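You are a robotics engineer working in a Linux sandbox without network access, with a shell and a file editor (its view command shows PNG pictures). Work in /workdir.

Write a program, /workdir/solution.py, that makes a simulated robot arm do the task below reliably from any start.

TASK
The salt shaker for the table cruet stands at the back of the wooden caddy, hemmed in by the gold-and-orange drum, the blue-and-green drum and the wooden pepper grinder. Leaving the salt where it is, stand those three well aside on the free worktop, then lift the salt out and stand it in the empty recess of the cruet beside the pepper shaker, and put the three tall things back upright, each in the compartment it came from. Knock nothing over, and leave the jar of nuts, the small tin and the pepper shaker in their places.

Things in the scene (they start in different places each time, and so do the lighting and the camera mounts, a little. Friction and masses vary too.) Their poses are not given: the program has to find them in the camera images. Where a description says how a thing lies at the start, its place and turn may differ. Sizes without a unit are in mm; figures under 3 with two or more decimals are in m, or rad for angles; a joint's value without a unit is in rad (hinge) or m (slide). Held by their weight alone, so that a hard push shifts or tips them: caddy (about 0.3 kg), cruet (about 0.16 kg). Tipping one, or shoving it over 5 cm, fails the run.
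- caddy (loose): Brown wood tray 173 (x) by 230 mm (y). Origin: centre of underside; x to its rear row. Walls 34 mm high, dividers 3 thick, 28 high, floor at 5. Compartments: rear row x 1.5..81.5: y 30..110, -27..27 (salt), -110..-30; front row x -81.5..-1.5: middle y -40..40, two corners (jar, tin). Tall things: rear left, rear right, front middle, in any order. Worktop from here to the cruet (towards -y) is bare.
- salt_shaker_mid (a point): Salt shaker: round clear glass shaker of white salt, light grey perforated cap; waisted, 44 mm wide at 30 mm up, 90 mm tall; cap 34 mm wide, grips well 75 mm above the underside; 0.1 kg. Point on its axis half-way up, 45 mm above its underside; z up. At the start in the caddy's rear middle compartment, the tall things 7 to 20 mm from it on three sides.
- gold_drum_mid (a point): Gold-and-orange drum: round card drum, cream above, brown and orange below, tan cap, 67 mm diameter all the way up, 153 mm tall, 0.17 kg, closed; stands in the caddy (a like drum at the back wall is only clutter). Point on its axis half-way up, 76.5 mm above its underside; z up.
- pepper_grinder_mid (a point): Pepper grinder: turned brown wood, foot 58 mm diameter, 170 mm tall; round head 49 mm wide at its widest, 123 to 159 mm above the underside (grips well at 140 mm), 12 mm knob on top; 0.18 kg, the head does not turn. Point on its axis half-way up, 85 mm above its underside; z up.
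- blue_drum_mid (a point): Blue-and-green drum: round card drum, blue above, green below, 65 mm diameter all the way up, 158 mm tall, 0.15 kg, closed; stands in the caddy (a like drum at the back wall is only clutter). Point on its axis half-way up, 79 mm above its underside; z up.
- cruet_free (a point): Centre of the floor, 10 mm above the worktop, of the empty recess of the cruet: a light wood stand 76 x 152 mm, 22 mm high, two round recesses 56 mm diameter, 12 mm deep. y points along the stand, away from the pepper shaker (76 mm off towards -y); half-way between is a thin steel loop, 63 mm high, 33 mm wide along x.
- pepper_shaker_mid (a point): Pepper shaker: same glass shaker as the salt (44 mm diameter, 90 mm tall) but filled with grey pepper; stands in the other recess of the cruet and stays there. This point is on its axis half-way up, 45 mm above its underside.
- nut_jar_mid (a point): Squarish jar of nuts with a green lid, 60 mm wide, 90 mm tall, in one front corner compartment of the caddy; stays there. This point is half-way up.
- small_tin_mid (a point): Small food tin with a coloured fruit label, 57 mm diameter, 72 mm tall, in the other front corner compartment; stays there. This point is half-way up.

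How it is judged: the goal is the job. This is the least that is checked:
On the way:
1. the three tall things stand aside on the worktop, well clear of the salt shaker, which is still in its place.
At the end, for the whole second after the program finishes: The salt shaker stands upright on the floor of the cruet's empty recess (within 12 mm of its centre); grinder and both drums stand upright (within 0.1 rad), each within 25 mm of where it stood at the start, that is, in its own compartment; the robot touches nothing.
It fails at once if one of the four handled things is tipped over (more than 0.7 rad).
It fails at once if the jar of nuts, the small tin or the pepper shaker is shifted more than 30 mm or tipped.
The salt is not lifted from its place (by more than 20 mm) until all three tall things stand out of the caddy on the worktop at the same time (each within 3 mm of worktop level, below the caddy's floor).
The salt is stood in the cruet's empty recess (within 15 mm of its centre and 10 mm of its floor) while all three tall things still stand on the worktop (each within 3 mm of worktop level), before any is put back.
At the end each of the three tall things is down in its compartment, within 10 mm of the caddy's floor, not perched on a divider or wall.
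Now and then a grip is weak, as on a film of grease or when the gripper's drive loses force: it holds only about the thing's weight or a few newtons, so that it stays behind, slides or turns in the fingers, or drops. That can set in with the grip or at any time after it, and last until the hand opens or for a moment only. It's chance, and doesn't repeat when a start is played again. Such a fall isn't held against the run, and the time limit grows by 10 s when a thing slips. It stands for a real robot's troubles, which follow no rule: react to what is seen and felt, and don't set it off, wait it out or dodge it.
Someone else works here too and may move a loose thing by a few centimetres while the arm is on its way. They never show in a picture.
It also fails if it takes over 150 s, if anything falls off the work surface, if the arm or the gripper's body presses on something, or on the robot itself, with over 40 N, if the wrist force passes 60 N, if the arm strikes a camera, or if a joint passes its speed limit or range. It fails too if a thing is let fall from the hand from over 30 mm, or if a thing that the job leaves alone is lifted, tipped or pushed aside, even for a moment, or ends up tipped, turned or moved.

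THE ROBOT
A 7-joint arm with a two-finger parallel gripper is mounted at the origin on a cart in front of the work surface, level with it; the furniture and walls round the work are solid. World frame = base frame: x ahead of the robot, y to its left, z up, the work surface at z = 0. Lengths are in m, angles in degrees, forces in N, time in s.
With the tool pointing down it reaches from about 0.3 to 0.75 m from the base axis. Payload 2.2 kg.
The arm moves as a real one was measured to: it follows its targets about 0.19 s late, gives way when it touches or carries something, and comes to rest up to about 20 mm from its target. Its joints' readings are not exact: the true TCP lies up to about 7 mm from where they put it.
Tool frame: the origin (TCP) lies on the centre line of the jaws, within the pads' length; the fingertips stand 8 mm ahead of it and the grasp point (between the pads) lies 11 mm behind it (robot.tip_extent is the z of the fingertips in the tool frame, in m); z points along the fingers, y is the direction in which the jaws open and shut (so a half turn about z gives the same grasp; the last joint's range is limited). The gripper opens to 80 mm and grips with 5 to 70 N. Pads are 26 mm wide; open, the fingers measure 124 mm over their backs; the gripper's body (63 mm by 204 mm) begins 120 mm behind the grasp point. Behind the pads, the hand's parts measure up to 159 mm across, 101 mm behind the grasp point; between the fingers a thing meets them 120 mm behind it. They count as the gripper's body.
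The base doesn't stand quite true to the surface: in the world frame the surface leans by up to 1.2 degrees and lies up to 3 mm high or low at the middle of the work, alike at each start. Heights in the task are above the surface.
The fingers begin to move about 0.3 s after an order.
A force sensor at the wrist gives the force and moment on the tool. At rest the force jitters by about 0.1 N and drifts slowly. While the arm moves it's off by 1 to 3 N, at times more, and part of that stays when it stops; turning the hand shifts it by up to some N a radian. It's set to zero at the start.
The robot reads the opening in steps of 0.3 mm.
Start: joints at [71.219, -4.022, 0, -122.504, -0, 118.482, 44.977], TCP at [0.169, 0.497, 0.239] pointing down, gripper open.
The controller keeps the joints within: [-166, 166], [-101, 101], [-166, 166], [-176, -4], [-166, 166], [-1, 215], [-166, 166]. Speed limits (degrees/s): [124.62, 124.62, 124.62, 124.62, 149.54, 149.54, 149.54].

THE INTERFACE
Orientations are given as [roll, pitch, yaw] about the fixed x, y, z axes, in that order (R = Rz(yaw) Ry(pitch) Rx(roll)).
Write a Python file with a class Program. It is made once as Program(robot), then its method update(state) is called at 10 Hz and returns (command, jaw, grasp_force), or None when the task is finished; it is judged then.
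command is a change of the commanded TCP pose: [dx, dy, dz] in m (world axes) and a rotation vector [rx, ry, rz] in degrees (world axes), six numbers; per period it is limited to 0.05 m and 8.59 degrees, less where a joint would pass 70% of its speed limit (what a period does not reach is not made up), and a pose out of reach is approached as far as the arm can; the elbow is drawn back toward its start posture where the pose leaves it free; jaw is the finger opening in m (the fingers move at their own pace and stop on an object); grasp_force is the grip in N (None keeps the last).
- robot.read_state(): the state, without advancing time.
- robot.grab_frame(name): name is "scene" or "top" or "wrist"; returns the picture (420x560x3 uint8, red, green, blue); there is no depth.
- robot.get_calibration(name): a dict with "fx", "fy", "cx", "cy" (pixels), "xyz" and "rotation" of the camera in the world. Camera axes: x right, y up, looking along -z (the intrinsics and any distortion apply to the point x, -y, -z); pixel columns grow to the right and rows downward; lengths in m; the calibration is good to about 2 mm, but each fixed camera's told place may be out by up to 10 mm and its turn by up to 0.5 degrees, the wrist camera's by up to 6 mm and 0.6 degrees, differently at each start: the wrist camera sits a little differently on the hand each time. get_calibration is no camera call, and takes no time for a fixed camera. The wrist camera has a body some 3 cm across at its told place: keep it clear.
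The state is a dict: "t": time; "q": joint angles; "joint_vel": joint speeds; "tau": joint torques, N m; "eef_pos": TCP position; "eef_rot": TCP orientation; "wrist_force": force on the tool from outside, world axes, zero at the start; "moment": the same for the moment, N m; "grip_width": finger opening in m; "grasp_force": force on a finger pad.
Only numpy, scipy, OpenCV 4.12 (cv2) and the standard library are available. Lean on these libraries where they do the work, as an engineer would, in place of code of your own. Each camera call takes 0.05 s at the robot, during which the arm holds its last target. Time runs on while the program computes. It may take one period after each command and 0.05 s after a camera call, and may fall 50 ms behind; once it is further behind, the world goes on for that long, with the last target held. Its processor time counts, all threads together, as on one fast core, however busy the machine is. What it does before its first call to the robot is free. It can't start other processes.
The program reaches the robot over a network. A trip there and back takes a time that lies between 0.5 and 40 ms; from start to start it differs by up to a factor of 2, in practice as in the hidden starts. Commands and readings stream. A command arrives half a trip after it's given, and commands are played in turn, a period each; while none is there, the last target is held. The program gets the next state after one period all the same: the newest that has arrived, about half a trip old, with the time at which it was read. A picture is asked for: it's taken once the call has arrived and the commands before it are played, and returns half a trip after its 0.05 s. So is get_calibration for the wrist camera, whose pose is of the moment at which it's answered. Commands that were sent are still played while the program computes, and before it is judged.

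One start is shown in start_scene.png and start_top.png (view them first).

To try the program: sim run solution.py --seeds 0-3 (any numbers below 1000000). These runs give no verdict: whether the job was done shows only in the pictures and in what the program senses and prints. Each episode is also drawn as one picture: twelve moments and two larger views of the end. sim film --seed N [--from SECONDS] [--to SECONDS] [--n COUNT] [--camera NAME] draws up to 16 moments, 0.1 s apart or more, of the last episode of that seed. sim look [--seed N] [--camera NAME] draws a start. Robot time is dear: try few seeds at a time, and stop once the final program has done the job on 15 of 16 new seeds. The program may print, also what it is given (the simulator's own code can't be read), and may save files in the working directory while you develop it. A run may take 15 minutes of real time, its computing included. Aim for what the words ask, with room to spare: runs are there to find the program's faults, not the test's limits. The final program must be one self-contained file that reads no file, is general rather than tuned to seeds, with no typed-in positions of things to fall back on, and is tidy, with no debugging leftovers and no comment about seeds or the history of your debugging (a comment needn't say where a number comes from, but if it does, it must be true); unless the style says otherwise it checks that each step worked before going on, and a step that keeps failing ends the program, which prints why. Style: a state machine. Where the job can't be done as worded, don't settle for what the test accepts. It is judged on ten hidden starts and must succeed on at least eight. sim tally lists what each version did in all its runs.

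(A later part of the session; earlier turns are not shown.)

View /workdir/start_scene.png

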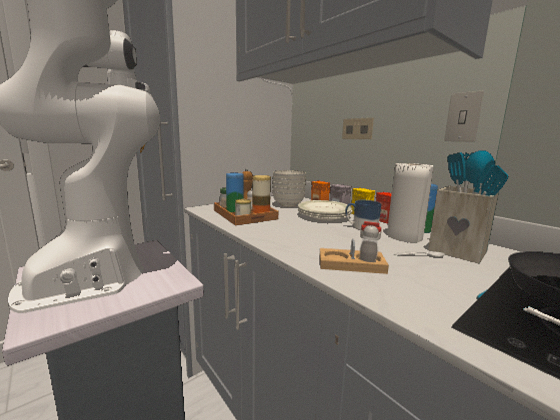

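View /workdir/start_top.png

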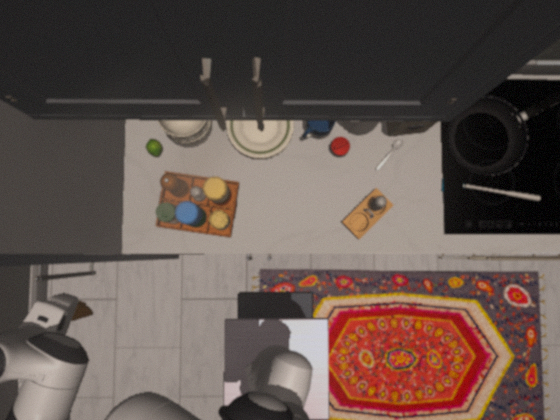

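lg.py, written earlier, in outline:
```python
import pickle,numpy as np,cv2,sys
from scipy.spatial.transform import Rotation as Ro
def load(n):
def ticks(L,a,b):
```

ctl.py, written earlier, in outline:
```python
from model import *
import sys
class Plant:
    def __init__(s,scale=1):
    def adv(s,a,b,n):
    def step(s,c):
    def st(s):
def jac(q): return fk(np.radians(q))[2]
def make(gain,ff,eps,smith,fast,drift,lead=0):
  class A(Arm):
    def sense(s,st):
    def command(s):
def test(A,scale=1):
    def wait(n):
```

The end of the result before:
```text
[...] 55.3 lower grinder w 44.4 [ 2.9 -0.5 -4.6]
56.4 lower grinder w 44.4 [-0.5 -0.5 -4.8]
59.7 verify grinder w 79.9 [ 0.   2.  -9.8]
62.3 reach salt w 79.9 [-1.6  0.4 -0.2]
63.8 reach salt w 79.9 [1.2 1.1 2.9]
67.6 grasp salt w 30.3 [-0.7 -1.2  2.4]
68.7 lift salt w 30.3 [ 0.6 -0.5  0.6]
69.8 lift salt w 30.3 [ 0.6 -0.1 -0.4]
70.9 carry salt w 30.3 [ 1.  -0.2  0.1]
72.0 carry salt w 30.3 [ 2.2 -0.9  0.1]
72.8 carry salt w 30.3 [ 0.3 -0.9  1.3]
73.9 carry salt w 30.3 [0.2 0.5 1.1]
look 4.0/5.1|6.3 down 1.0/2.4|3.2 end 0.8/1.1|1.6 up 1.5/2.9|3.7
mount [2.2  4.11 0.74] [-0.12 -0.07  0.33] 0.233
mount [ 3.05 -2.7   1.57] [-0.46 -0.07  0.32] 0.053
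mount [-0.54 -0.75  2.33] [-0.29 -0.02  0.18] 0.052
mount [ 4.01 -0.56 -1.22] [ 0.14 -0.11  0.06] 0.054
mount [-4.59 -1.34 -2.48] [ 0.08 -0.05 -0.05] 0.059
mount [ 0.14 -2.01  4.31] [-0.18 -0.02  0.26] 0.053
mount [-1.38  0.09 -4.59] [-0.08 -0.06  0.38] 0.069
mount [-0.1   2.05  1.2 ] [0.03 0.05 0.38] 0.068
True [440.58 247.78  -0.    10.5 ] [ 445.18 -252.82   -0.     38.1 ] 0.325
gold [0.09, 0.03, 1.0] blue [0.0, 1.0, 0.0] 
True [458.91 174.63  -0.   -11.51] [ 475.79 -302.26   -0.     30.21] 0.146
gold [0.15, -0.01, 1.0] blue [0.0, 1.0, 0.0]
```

```bash
cd /workdir; cat part1.py part2.py tail.py > dev.py; python3 -m pyflakes dev.py 2>/dev/null; time sim run dev.py --seeds 3-6
```

```text
seed 3: ran (5.67 s, 0.42 s of it while the program computed)
  peaks (forces smoothed over 0.04 s; joint_speed as a share of its limit): {'wrist_N': 1.28, 'joint_speed': 0.29}
  printed:
    /workdir/logs/223441_db96.pkl
    3.1 s: the caddy is not seen
    3.4 s: the caddy is not seen
    3.6 s: the caddy is not seen
    3.9 s: the caddy is not seen
    4.0 s: the caddy is not seen
    4.2 s: the caddy is not seen
     survey@0.0 measure@1.7 measure@3.1 measure@3.4 measure@3.6 measure@3.9 measure@4.0 give_up@4.2
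    gave up: the caddy is not seen
seed 4: ran (6.21 s, 0.27 s of it while the program computed)
  peaks (forces smoothed over 0.04 s; joint_speed as a share of its limit): {'wrist_N': 1.36, 'joint_speed': 0.29}
  printed:
    /workdir/logs/223440_5e4d.pkl
    3.2 s: the caddy is not seen
    3.5 s: the caddy is not seen
    3.7 s: the caddy is not seen
    4.1 s: the caddy is not seen
    4.5 s: the caddy is not seen
    4.7 s: the caddy is not seen
     survey@0.0 measure@1.7 measure@3.2 measure@3.5 measure@3.7 measure@4.1 measure@4.5 give_up@4.7
    gave up: the caddy is not seen
seed 5: ran (5.9 s, 0.26 s of it while the program computed)
  peaks (forces smoothed over 0.04 s; joint_speed as a share of its limit): {'wrist_N': 1.33, 'joint_speed': 0.29}
  printed:
    /workdir/logs/223441_6720.pkl
    3.1 s: the caddy is not seen
    3.4 s: the caddy is not seen
    3.6 s: the caddy is not seen
    4.0 s: the caddy is not seen
    4.3 s: the caddy is not seen
    4.4 s: the caddy is not seen
     survey@0.0 measure@1.7 measure@3.1 measure@3.4 measure@3.6 measure@4.0 measure@4.3 give_up@4.4
    gave up: the caddy is not seen
seed 6: ran (52.66 s, 0.76 s of it while the program computed)
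  peaks (forces smoothed over 0.04 s; joint_speed as a share of its limit): {'wrist_N': 3.19, 'joint_speed': 0.35}
  printed:
    /workdir/logs/223440_5222.pkl
    3.2 s: the caddy is not seen
    3.4 s: the caddy is not seen
     survey@0.0 measure@1.7 measure@3.2 measure@3.4
    down 4.7 2 lateral [ 3.4 -1.2]
    verify [10.5 -4.6  4.7]
     next_job@3.7 reach@3.7 grasp@5.6 lift@9.0 carry@10.5 lower@13.0 release@15.0 verify@16.5
    22.6 s: blue-and-green drum: not gripped properly
    27.9 s: blue-and-green drum: not gripped properly
    33.9 s: blue-and-green drum: not gripped properly
    39.9 s: blue-and-green drum: not gripped properly
    44.7 s: blue-and-green drum: not gripped properly
    51.2 s: blue-and-green drum: not gripped properly
     next_job@16.9 reach@16.9 grasp@19.1 reach@22.6 grasp@24.3 reach@27.9 grasp@30.0 reach@33.9 grasp@35.5 reach@39.9 grasp@41.5 reach@44.7 grasp@46.7 give_up@51.2
    gave up: blue-and-green drum: not gripped properly
seed 3 drawn, picture: /workdir/pics/film_16_3.png
seed 4 drawn, picture: /workdir/pics/film_16_4.png
seed 5 drawn, picture: /workdir/pics/film_16_5.png
seed 6 drawn, picture: /workdir/pics/film_16_6.png
4 run

real	2m39.364s
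user	0m0.043s
sys	0m0.012s
```

```bash
cd /workdir; python3 -c "
from lg import *
sheet(load('db96'),2,4,1,3,out='b.png');sheet(load('5222'),2,28,3,4)
ticks(load('5222'),17,23)"
```

View /workdir/a.png

View /workdir/b.png

```text
17.02 reach   [ 409.3 -160.5  205. ] [ -5.7 -18.    5.4] [ 0.3  0.4 -0.2] b [-4.9 -1.  -1.1] F [ 1.8 -3.2  0.6] w 79.9 0
17.12 reach   [ 412.  -138.6  205. ] [ -8.9 -38.7   2.9] [ 0.3  0.6 -0.2] b [-4.2 -1.1 -0.8] F [ 2.2 -3.6  1.2] w 79.9 0
17.23 reach   [ 415.5 -110.4  205. ] [-12.7 -61.1  -1.1] [ 0.2  0.9 -0.3] b [-3.5 -1.2 -0.3] F [ 1.1 -4.1  0.3] w 79.9 0
17.32 reach   [419.7 -77.3 205. ] [-14.  -81.3  -3.4] [ 0.   1.  -0.2] b [-3.4 -1.2 -0.1] F [ 1.  -3.9 -0.3] w 79.9 0
17.43 reach   [424.3 -40.7 205. ] [-14.4 -96.7  -3.9] [-0.1  1.  -0.1] b [-3.3 -1.2  0.1] F [ 1.6 -3.4 -0. ] w 79.9 0
17.52 reach   [429.2  -2.  205. ] [ -14.3 -106.5   -3.1] [-0.3  0.9  0.1] b [-3.3 -1.2  0.1] F [ 3.2 -3.9  0.3] w 79.9 0
17.62 reach   [434.1  37.4 205. ] [ -14.5 -111.7   -2. ] [-0.4  0.8  0.3] b [-3.3 -1.2  0.1] F [ 1.9 -3.3 -0.2] w 79.9 0
17.73 reach   [439.   76.1 205. ] [ -14.9 -113.2   -0.6] [-0.6  0.6  0.4] b [-3.3 -1.3  0.2] F [ 2.6 -2.7  0.5] w 79.9 0
17.82 reach   [443.6 112.7 205. ] [ -15.8 -111.5   -0.3] [-0.9  0.3  0.5] b [-3.3 -1.3  0.2] F [ 2.4 -2.8  0.4] w 79.9 0
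17.93 reach   [447.8 145.8 205. ] [ -17.2 -107.4    1. ] [-1.2 -0.2  0.5] b [-3.2 -1.3  0.1] F [ 1.8 -4.1  0.1] w 79.9 0
18.02 reach   [451.3 174.  205. ] [-16.4 -99.2   4.4] [-1.4 -0.8  0.5] b [-3.2 -1.3  0.1] F [ 1.3 -2.8  0.7] w 79.9 0
18.12 reach   [454.1 195.8 205. ] [-14.  -84.6   6.6] [-1.2 -1.1  0.4] b [-3.2 -1.3  0. ] F [ 2.7 -3.1  0.9] w 79.9 0
18.23 reach   [455.8 210.  205. ] [-11.4 -63.7   7. ] [-0.5 -1.   0.4] b [-3.1 -1.3 -0.1] F [ 1.8 -2.5  0.2] w 79.9 0
18.32 reach   [456.5 215.  205. ] [ -8.3 -39.8   6.3] [-0.4 -0.9  0.7] b [-3.  -1.3 -0.3] F [ 1.4 -1.9  0.2] w 79.9 0
18.43 reach   [456.5 215.  205. ] [ -5.1 -18.    4.9] [-0.5 -0.8  0.9] b [-2.9 -1.3 -0.4] F [ 2.1 -1.1  0.7] w 79.9 0
18.52 reach   [456.5 215.  205. ] [-3.2 -3.8  3.1] [-0.3 -0.5  0.7] b [-2.7 -1.3 -0.6] F [ 2.3 -0.8  1. ] w 79.9 0
18.62 reach   [456.5 215.  205. ] [-2.1  1.6  1.3] [-0.2 -0.3  0.4] b [-2.4 -1.4 -0.8] F [ 2.2 -1.9  0.5] w 79.9 0
18.73 reach   [457.9 215.4 205. ] [-2.9  1.   0.1] [-0.1 -0.2 -0.1] b [-2.1 -1.5 -0.7] F [ 2.  -2.5  0.7] w 79.9 0
18.96 reach   [459.3 215.8 205. ] [-3.2 -1.8  0.1] [-0.1 -0.1 -0.7] b [-2.2 -0.9 -0.7] F [ 1.8 -2.8  0.5] w 79.9 0
19.06 grasp   [459.3 215.8 205. ] [-3.  -1.6  0.4] [-0.1 -0.1 -0.6] b [-2.  -0.7 -0.9] F [ 1.6 -2.6  0.6] w 79.9 0
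19.16 grasp   [459.3 215.8 202.9] [-2.1 -1.   2.9] [-0.1 -0.2 -0.3] b [-1.9 -0.8 -1.2] F [ 1.7 -2.8  0.7] w 79.9 0
19.26 grasp   [459.3 215.8 197.1] [-1.2 -0.1  8.8] [-0.1 -0.2 -0. ] b [-1.7 -1.  -1.3] F [ 1.9 -2.5  0.7] w 79.9 0
19.36 grasp   [459.3 215.8 188.4] [-1.4 -0.2 16. ] [-0.1  0.  -0. ] b [-1.1 -0.8 -1. ] F [ 1.9 -2.8  1.3] w 79.9 0
19.46 grasp   [459.3 215.8 177.7] [-3.  -1.4 21.8] [-0.2  0.6 -0.1] b [ 0.1 -0.1 -0.5] F [ 2.3 -2.9  1.7] w 79.9 0
19.56 grasp   [459.3 215.8 165.7] [-5.6 -3.4 24.2] [-0.4  1.3 -0.2] b [ 2.   1.2 -0.2] F [ 2.2 -3.   1.5] w 79.9 0
19.66 grasp   [459.3 215.8 153.3] [-6.7 -4.4 25.1] [-0.5  1.6 -0.2] b [3.6 2.4 0.1] F [ 2.  -2.3  1.3] w 79.9 0
19.76 grasp   [459.3 215.8 141.3] [-6.5 -4.3 24.8] [-0.5  1.5 -0.2] b [4.8 3.1 0.2] F [ 2.1 -3.3  0.7] w 79.9 0
19.86 grasp   [459.3 215.8 130.6] [-5.8 -3.4 22.7] [-0.4  1.3 -0.2] b [5.8 3.5 0.4] F [ 2.7 -2.7  0. ] w 79.9 0
19.96 grasp   [459.3 215.8 121.9] [-5.  -2.3 18.8] [-0.3  1.  -0.1] b [6.8 3.8 0.5] F [ 2.2 -2.5  0.7] w 79.9 0
20.06 grasp   [459.3 215.8 116.1] [-4.2 -1.3 12.9] [-0.2  0.8 -0. ] b [7.6 3.9 0.7] F [ 2.  -2.   0.7] w 79.9 0
20.16 grasp   [459.3 215.8 114. ] [-3.1 -0.4  5. ] [-0.1  0.5  0. ] b [8.  3.8 0.9] F [ 2.3 -2.6  0.8] w 79.9 0
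20.26 grasp   [459.3 215.8 114. ] [-1.6  0.4 -2.5] [0.  0.3 0.1] b [8.  3.5 1.1] F [ 1.6 -2.6  0.2] w 79.9 0
20.36 grasp   [459.3 215.8 114. ] [ 0.2  1.2 -6.9] [0.1 0.  0.1] b [7.5 3.1 1.5] F [ 1.7 -2.7 -0.1] w 79.9 0
20.46 grasp   [459.3 215.8 114. ] [ 1.   1.3 -8.1] [ 0.1 -0.1  0.1] b [7.2 2.9 2.2] F [ 1.8 -2.7  0.2] w 79.9 0
20.56 grasp   [459.3 215.8 114. ] [ 1.   1.2 -8.1] [ 0.1 -0.1  0.1] b [7.1 2.7 3.8] F [ 2.1 -2.6  1.4] w 79.9 0
20.66 grasp   [459.3 215.8 114. ] [ 1.1  1.1 -8. ] [ 0.1 -0.1  0.1] b [6.8 2.4 6.3] F [ 1.8 -2.6  0.5] w 79.9 0
20.76 grasp   [459.3 215.8 114. ] [ 1.7  0.7 -7.1] [ 0.1 -0.2  0. ] b [6.2 2.3 7.6] F [ 1.8 -2.8  0.9] w 79.9 0
20.86 grasp   [459.3 215.8 114. ] [ 2.6  0.4 -5.2] [ 0.2 -0.4 -0. ] b [5.3 2.3 7.9] F [ 1.8 -2.8  0.7] w 79.9 0
20.96 grasp   [459.3 215.8 114. ] [ 2.9  0.3 -2.6] [ 0.1 -0.6 -0. ] b [4.7 2.3 7.8] F [ 1.9 -2.5  0.7] w 79.9 0
21.06 grasp   [459.3 215.8 114. ] [ 2.7  0.3 -0.3] [ 0.1 -0.6  0. ] b [4.2 2.2 7.5] F [ 1.7 -3.   0.7] w 79.9 0
21.16 grasp   [459.3 215.8 114. ] [2.3 0.4 1.4] [ 0.  -0.7  0.1] b [4.2 2.2 7.5] F [ 1.9 -2.8  0.6] w 79.9 0
21.32 grasp   [459.3 215.8 114. ] [2.1 0.5 2.3] [-0.  -0.6  0.1] b [4.2 2.2 7.5] F [ 2.1 -2.7  0.6] w 79.9 0
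21.42 grasp   [459.3 215.8 114. ] [2.  0.4 2.3] [-0.  -0.6  0.1] b [4.2 2.2 7.5] F [ 2.  -2.7  0.6] w 79.9 0
21.52 grasp   [459.3 215.8 114. ] [2.  0.4 2.3] [-0.  -0.6  0.1] b [4.2 2.2 7.5] F [ 2.  -2.7  0.5] w 79.9 0
21.62 grasp   [459.3 215.8 114. ] [1.9 0.4 2.3] [-0.  -0.6  0.1] b [4.2 2.2 7.5] F [ 2.  -2.7  0.7] w 75.3 0
21.72 grasp   [459.3 215.8 114. ] [1.8 0.5 2.3] [-0.  -0.5  0.1] b [4.2 2.2 7.5] F [ 2.2 -2.3  1. ] w 66.0 0
21.82 grasp   [459.3 215.8 114. ] [1.7 0.7 2.4] [-0.  -0.5  0.1] b [4.2 2.2 7.5] F [ 2.1 -2.8  0.5] w 62.1 40
21.92 grasp   [459.3 215.8 114. ] [1.7 0.7 2.4] [-0.  -0.5  0.1] b [4.2 2.2 7.5] F [ 2.3 -2.8  0.5] w 62.1 40
22.08 grasp   [459.3 215.8 114. ] [1.7 0.7 2.4] [ 0.  -0.5  0.1] b [4.2 2.2 7.5] F [ 2.2 -2.8  0.4] w 62.1 40
22.18 grasp   [459.3 215.8 114. ] [1.7 0.7 2.4] [ 0.  -0.5  0.1] b [4.2 2.2 7.5] F [ 2.3 -2.9  0.6] w 62.1 40
22.28 grasp   [459.3 215.8 114. ] [1.6 0.7 2.4] [ 0.  -0.5  0.1] b [4.2 2.2 7.5] F [ 2.3 -2.9  0.5] w 62.1 40
22.38 grasp   [459.3 215.8 114. ] [1.5 0.9 2.4] [ 0.  -0.5  0.1] b [4.2 2.2 7.5] F [ 2.1 -2.7  0.7] w 67.0 0
22.48 grasp   [459.3 215.8 114. ] [1.3 1.  2.4] [ 0.  -0.5  0.1] b [4.2 2.2 7.5] F [ 1.9 -2.7  0.5] w 76.3 0
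22.58 reach   [459.3 215.8 117.9] [ 1.3  1.1 -1.5] [ 0.  -0.5  0.1] b [4.3 1.7 6.4] F [ 1.8 -2.7  0.5] w 79.5 0
22.68 reach   [459.3 215.8 128.2] [  1.4   1.  -11.8] [ 0.  -0.5  0.1] b [4.  1.5 6.1] F [ 1.8 -2.6  0.3] w 79.9 0
22.78 reach   [459.3 215.8 142.8] [  2.8   1.4 -25. ] [ 0.1 -0.6  0.1] b [2.8 1.2 5.8] F [ 1.8 -2.7  0. ] w 79.9 0
22.88 reach   [459.3 215.8 159.5] [  7.    2.3 -35.4] [ 0.3 -1.  -0. ] b [0.1 0.4 5.6] F [ 2.  -1.9 -0.3] w 79.9 0
22.98 reach   [459.3 215.8 176.2] [ 11.    3.  -40.2] [ 0.2 -1.4 -0.1] b [-3.4 -0.5  5.4] F [ 2.1 -1.9  0.1] w 79.9 0
```

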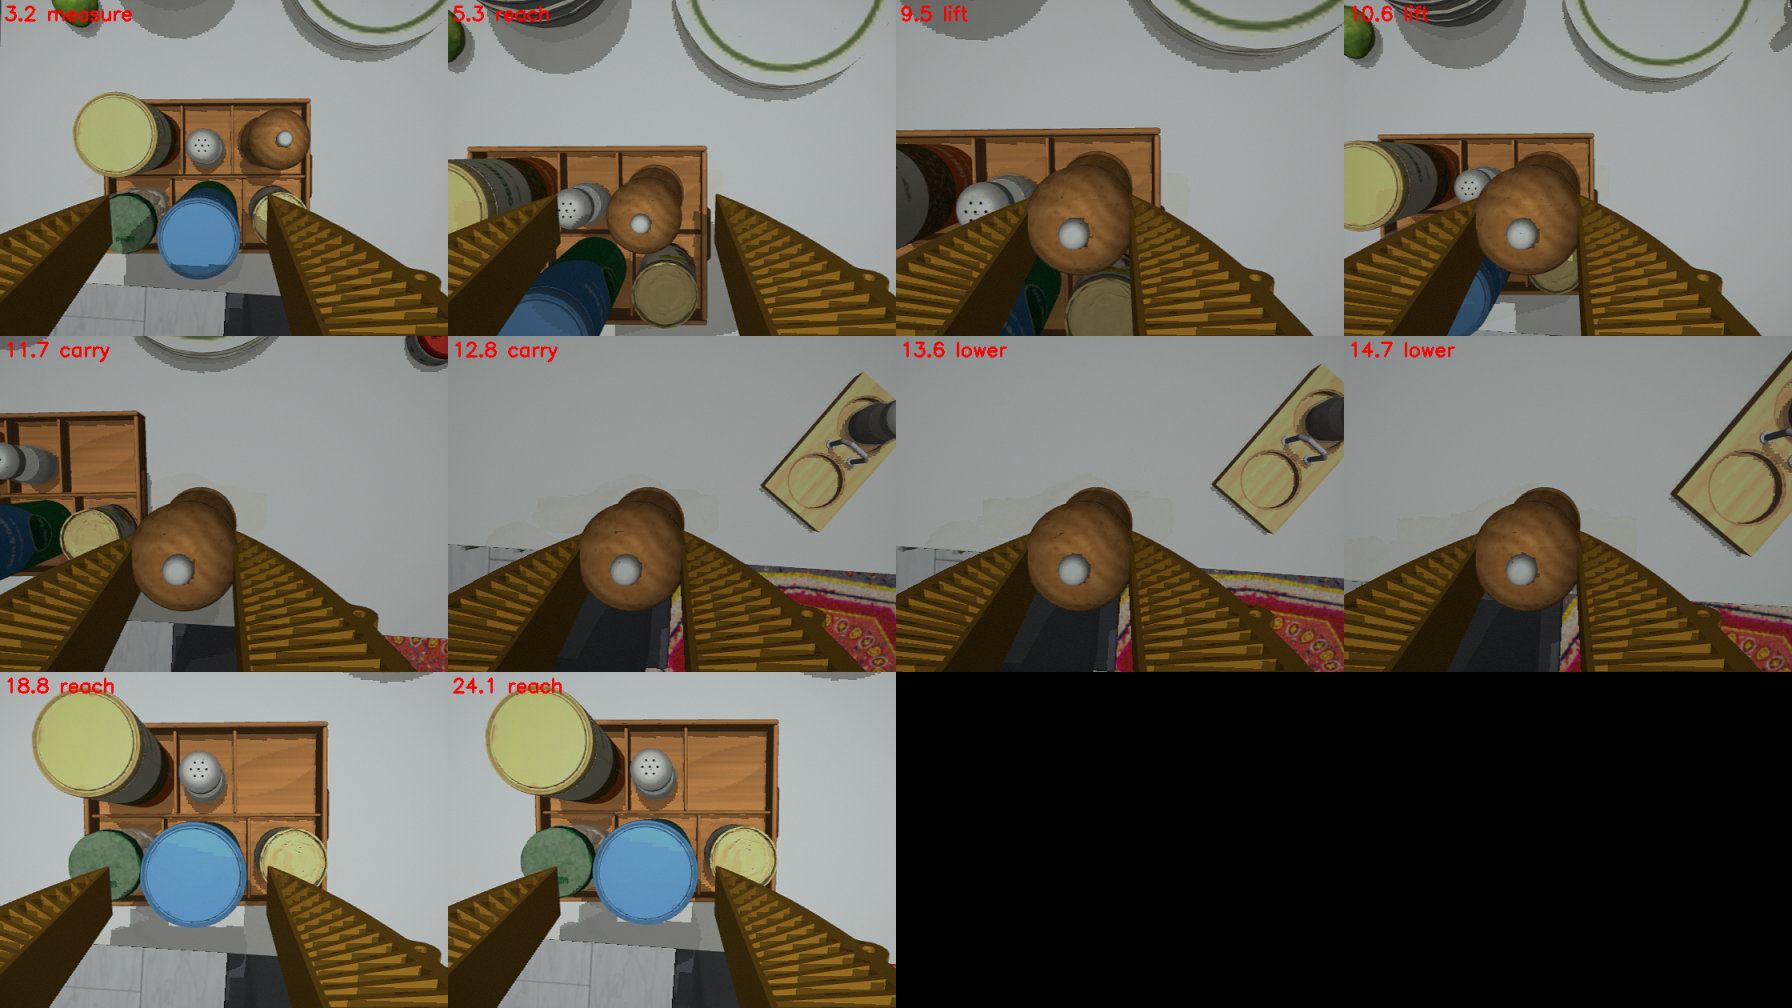

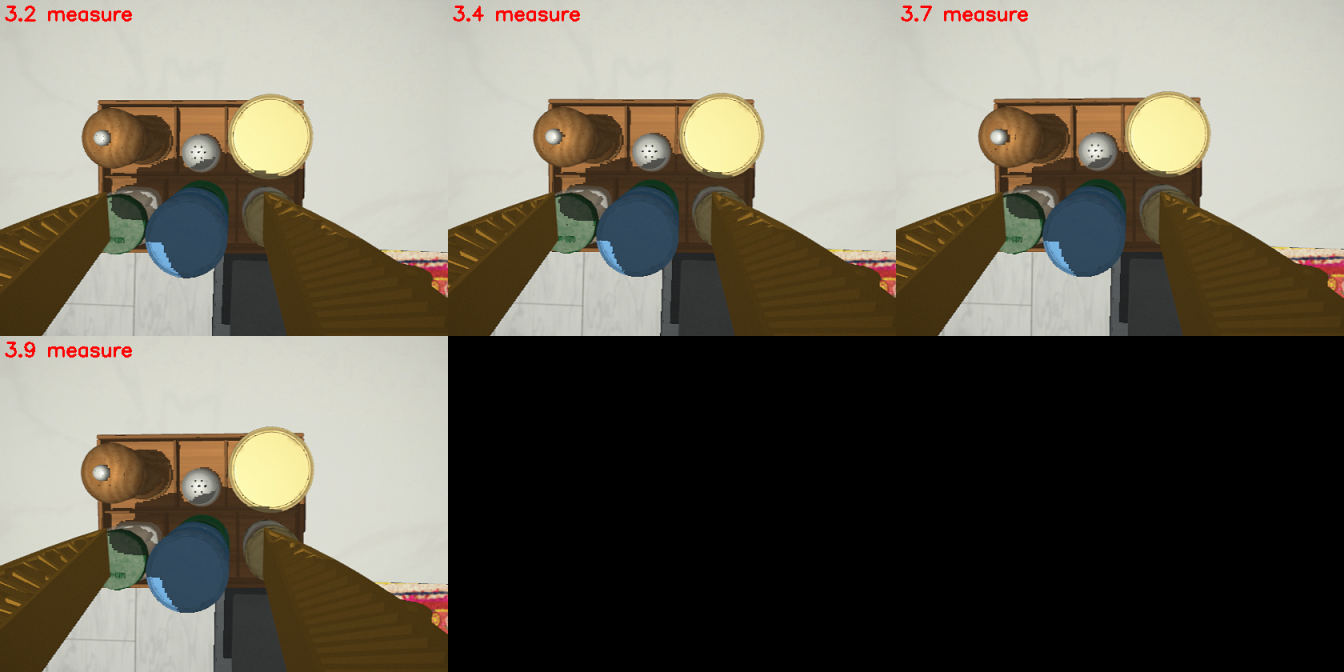

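```bash
cd /workdir; cat > m2.py <<'E'
from ctl import *
from scipy.optimize import least_squares
np.set_printoptions(precision=3)
def sent(T,ff):
    out=[];arm=Arm(T[0][1])
    for x in T:
        st,ref,b=x[1:4]
        if ff:
            arm.sense(st);arm.ref=ref;arm.touching=True;arm.biases=[b]*4;arm.command();out.append(arm.sent)
        else: out.append(shifted(Arm.pose(ref),b))
    return out
def data(n,ff):
    T=[x for x in load(n) if x[0]=='tick'];S=sent(T,ff)
    t=np.array([x[1]['t'] for x in T]);q=np.array([x[1]['q'] for x in T])
    qq=Q0.copy();p,R,_=fk(qq);p0=T[0][1]['eef_pos'];R0=Ro.from_euler('xyz',[180,0,T[0][1]['eef_rot'][2]],degrees=True).as_matrix();qt=[]
    for k,s in enumerate(S):
        qq=ik(qq,p+s[0]-p0,s[1].as_matrix()@R0.T@R,.07)
        if k+3<len(q):   # keep the null-space coordinate near the measured one
            J=fk(qq)[2];N=np.eye(7)-np.linalg.pinv(J)@J;qq=ik(qq+.25*N@(np.radians(q[k+2])-qq),p+s[0]-p0,s[1].as_matrix()@R0.T@R,0)
        qt.append(np.degrees(qq))
    return t,q,np.array(qt),np.array([x[1]['tau'] for x in T]),np.array([x[1]['joint_vel'] for x in T])
D=[data('0af8',0),data('ca59',0),data('5222',1)]
pickle.dump(D,open('D.pkl','wb'))
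img=np.full((1600,1800,3),255,'uint8')
for r,(d,a) in enumerate(((D[0],22),(D[2],15))):
  t,q,qt,tau,v=d
  for i,j in enumerate((1,3,4,5)):
    x=((t[1:]-a)*120).astype(int);y0=100+200*i+800*r
    cv2.line(img,(0,y0),(1800,y0),(200,200,200))
    cv2.polylines(img,[np.c_[x,y0-(qt[:-1,j]-q[1:,j]-.17*v[1:,j])*40].astype('int32')],False,(0,0,255))
    cv2.polylines(img,[np.c_[x,y0-v[1:,j]*4].astype('int32')],False,(255,0,0))
cv2.imwrite('a.png',img)
for t,q,qt,tau,v in D:
  for j in range(7):
    m=abs(v[1:-1,j])>2; e=(qt[:-1,j]-q[1:,j])[:-1]; vt=np.r_[0,np.diff(qt[:,j])][:-2]*10
    A=np.c_[v[1:-1,j],vt-v[1:-1,j],np.sign(v[1:-1,j]),np.ones(len(e))][m];c=np.linalg.lstsq(A,e[m],rcond=None)[0];print(j+1,c,round(np.std(A@c-e[m]),2),m.sum())
E
python3 m2.py
```

View /workdir/a.png

```text
1 [ 0.205  0.143 -0.352  0.151] 0.42 337
2 [ 0.278  0.161  0.36  -0.732] 0.49 330
3 [ 0.23   0.083 -0.375 -0.256] 0.48 322
4 [0.283 0.132 0.24  0.152] 0.57 263
5 [ 0.187  0.107  1.109 -0.018] 0.36 188
6 [ 0.207  0.123  1.387 -0.152] 0.27 274
7 [0.199 0.112 1.176 0.019] 0.48 248
1 [ 0.199  0.165 -0.425  0.141] 0.41 343
2 [ 0.268  0.157  0.464 -0.737] 0.5 313
3 [ 0.245  0.093 -0.435 -0.237] 0.52 336
4 [0.292 0.129 0.168 0.187] 0.55 254
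5 [0.212 0.106 0.799 0.181] 0.49 191
6 [ 0.209  0.124  1.337 -0.148] 0.27 239
7 [ 0.195  0.115  1.05  -0.033] 0.54 265
1 [ 0.194  0.132 -0.253  0.123] 0.43 167
2 [ 0.259  0.161  0.477 -0.748] 0.47 230
3 [ 0.225  0.086 -0.245 -0.214] 0.52 143
4 [ 0.293  0.131 -0.164 -0.053] 0.58 192
5 [0.169 0.072 1.217 0.125] 0.35 143
6 [ 0.206  0.134  1.29  -0.117] 0.3 237
7 [0.189 0.094 1.167 0.021] 0.43 165
```

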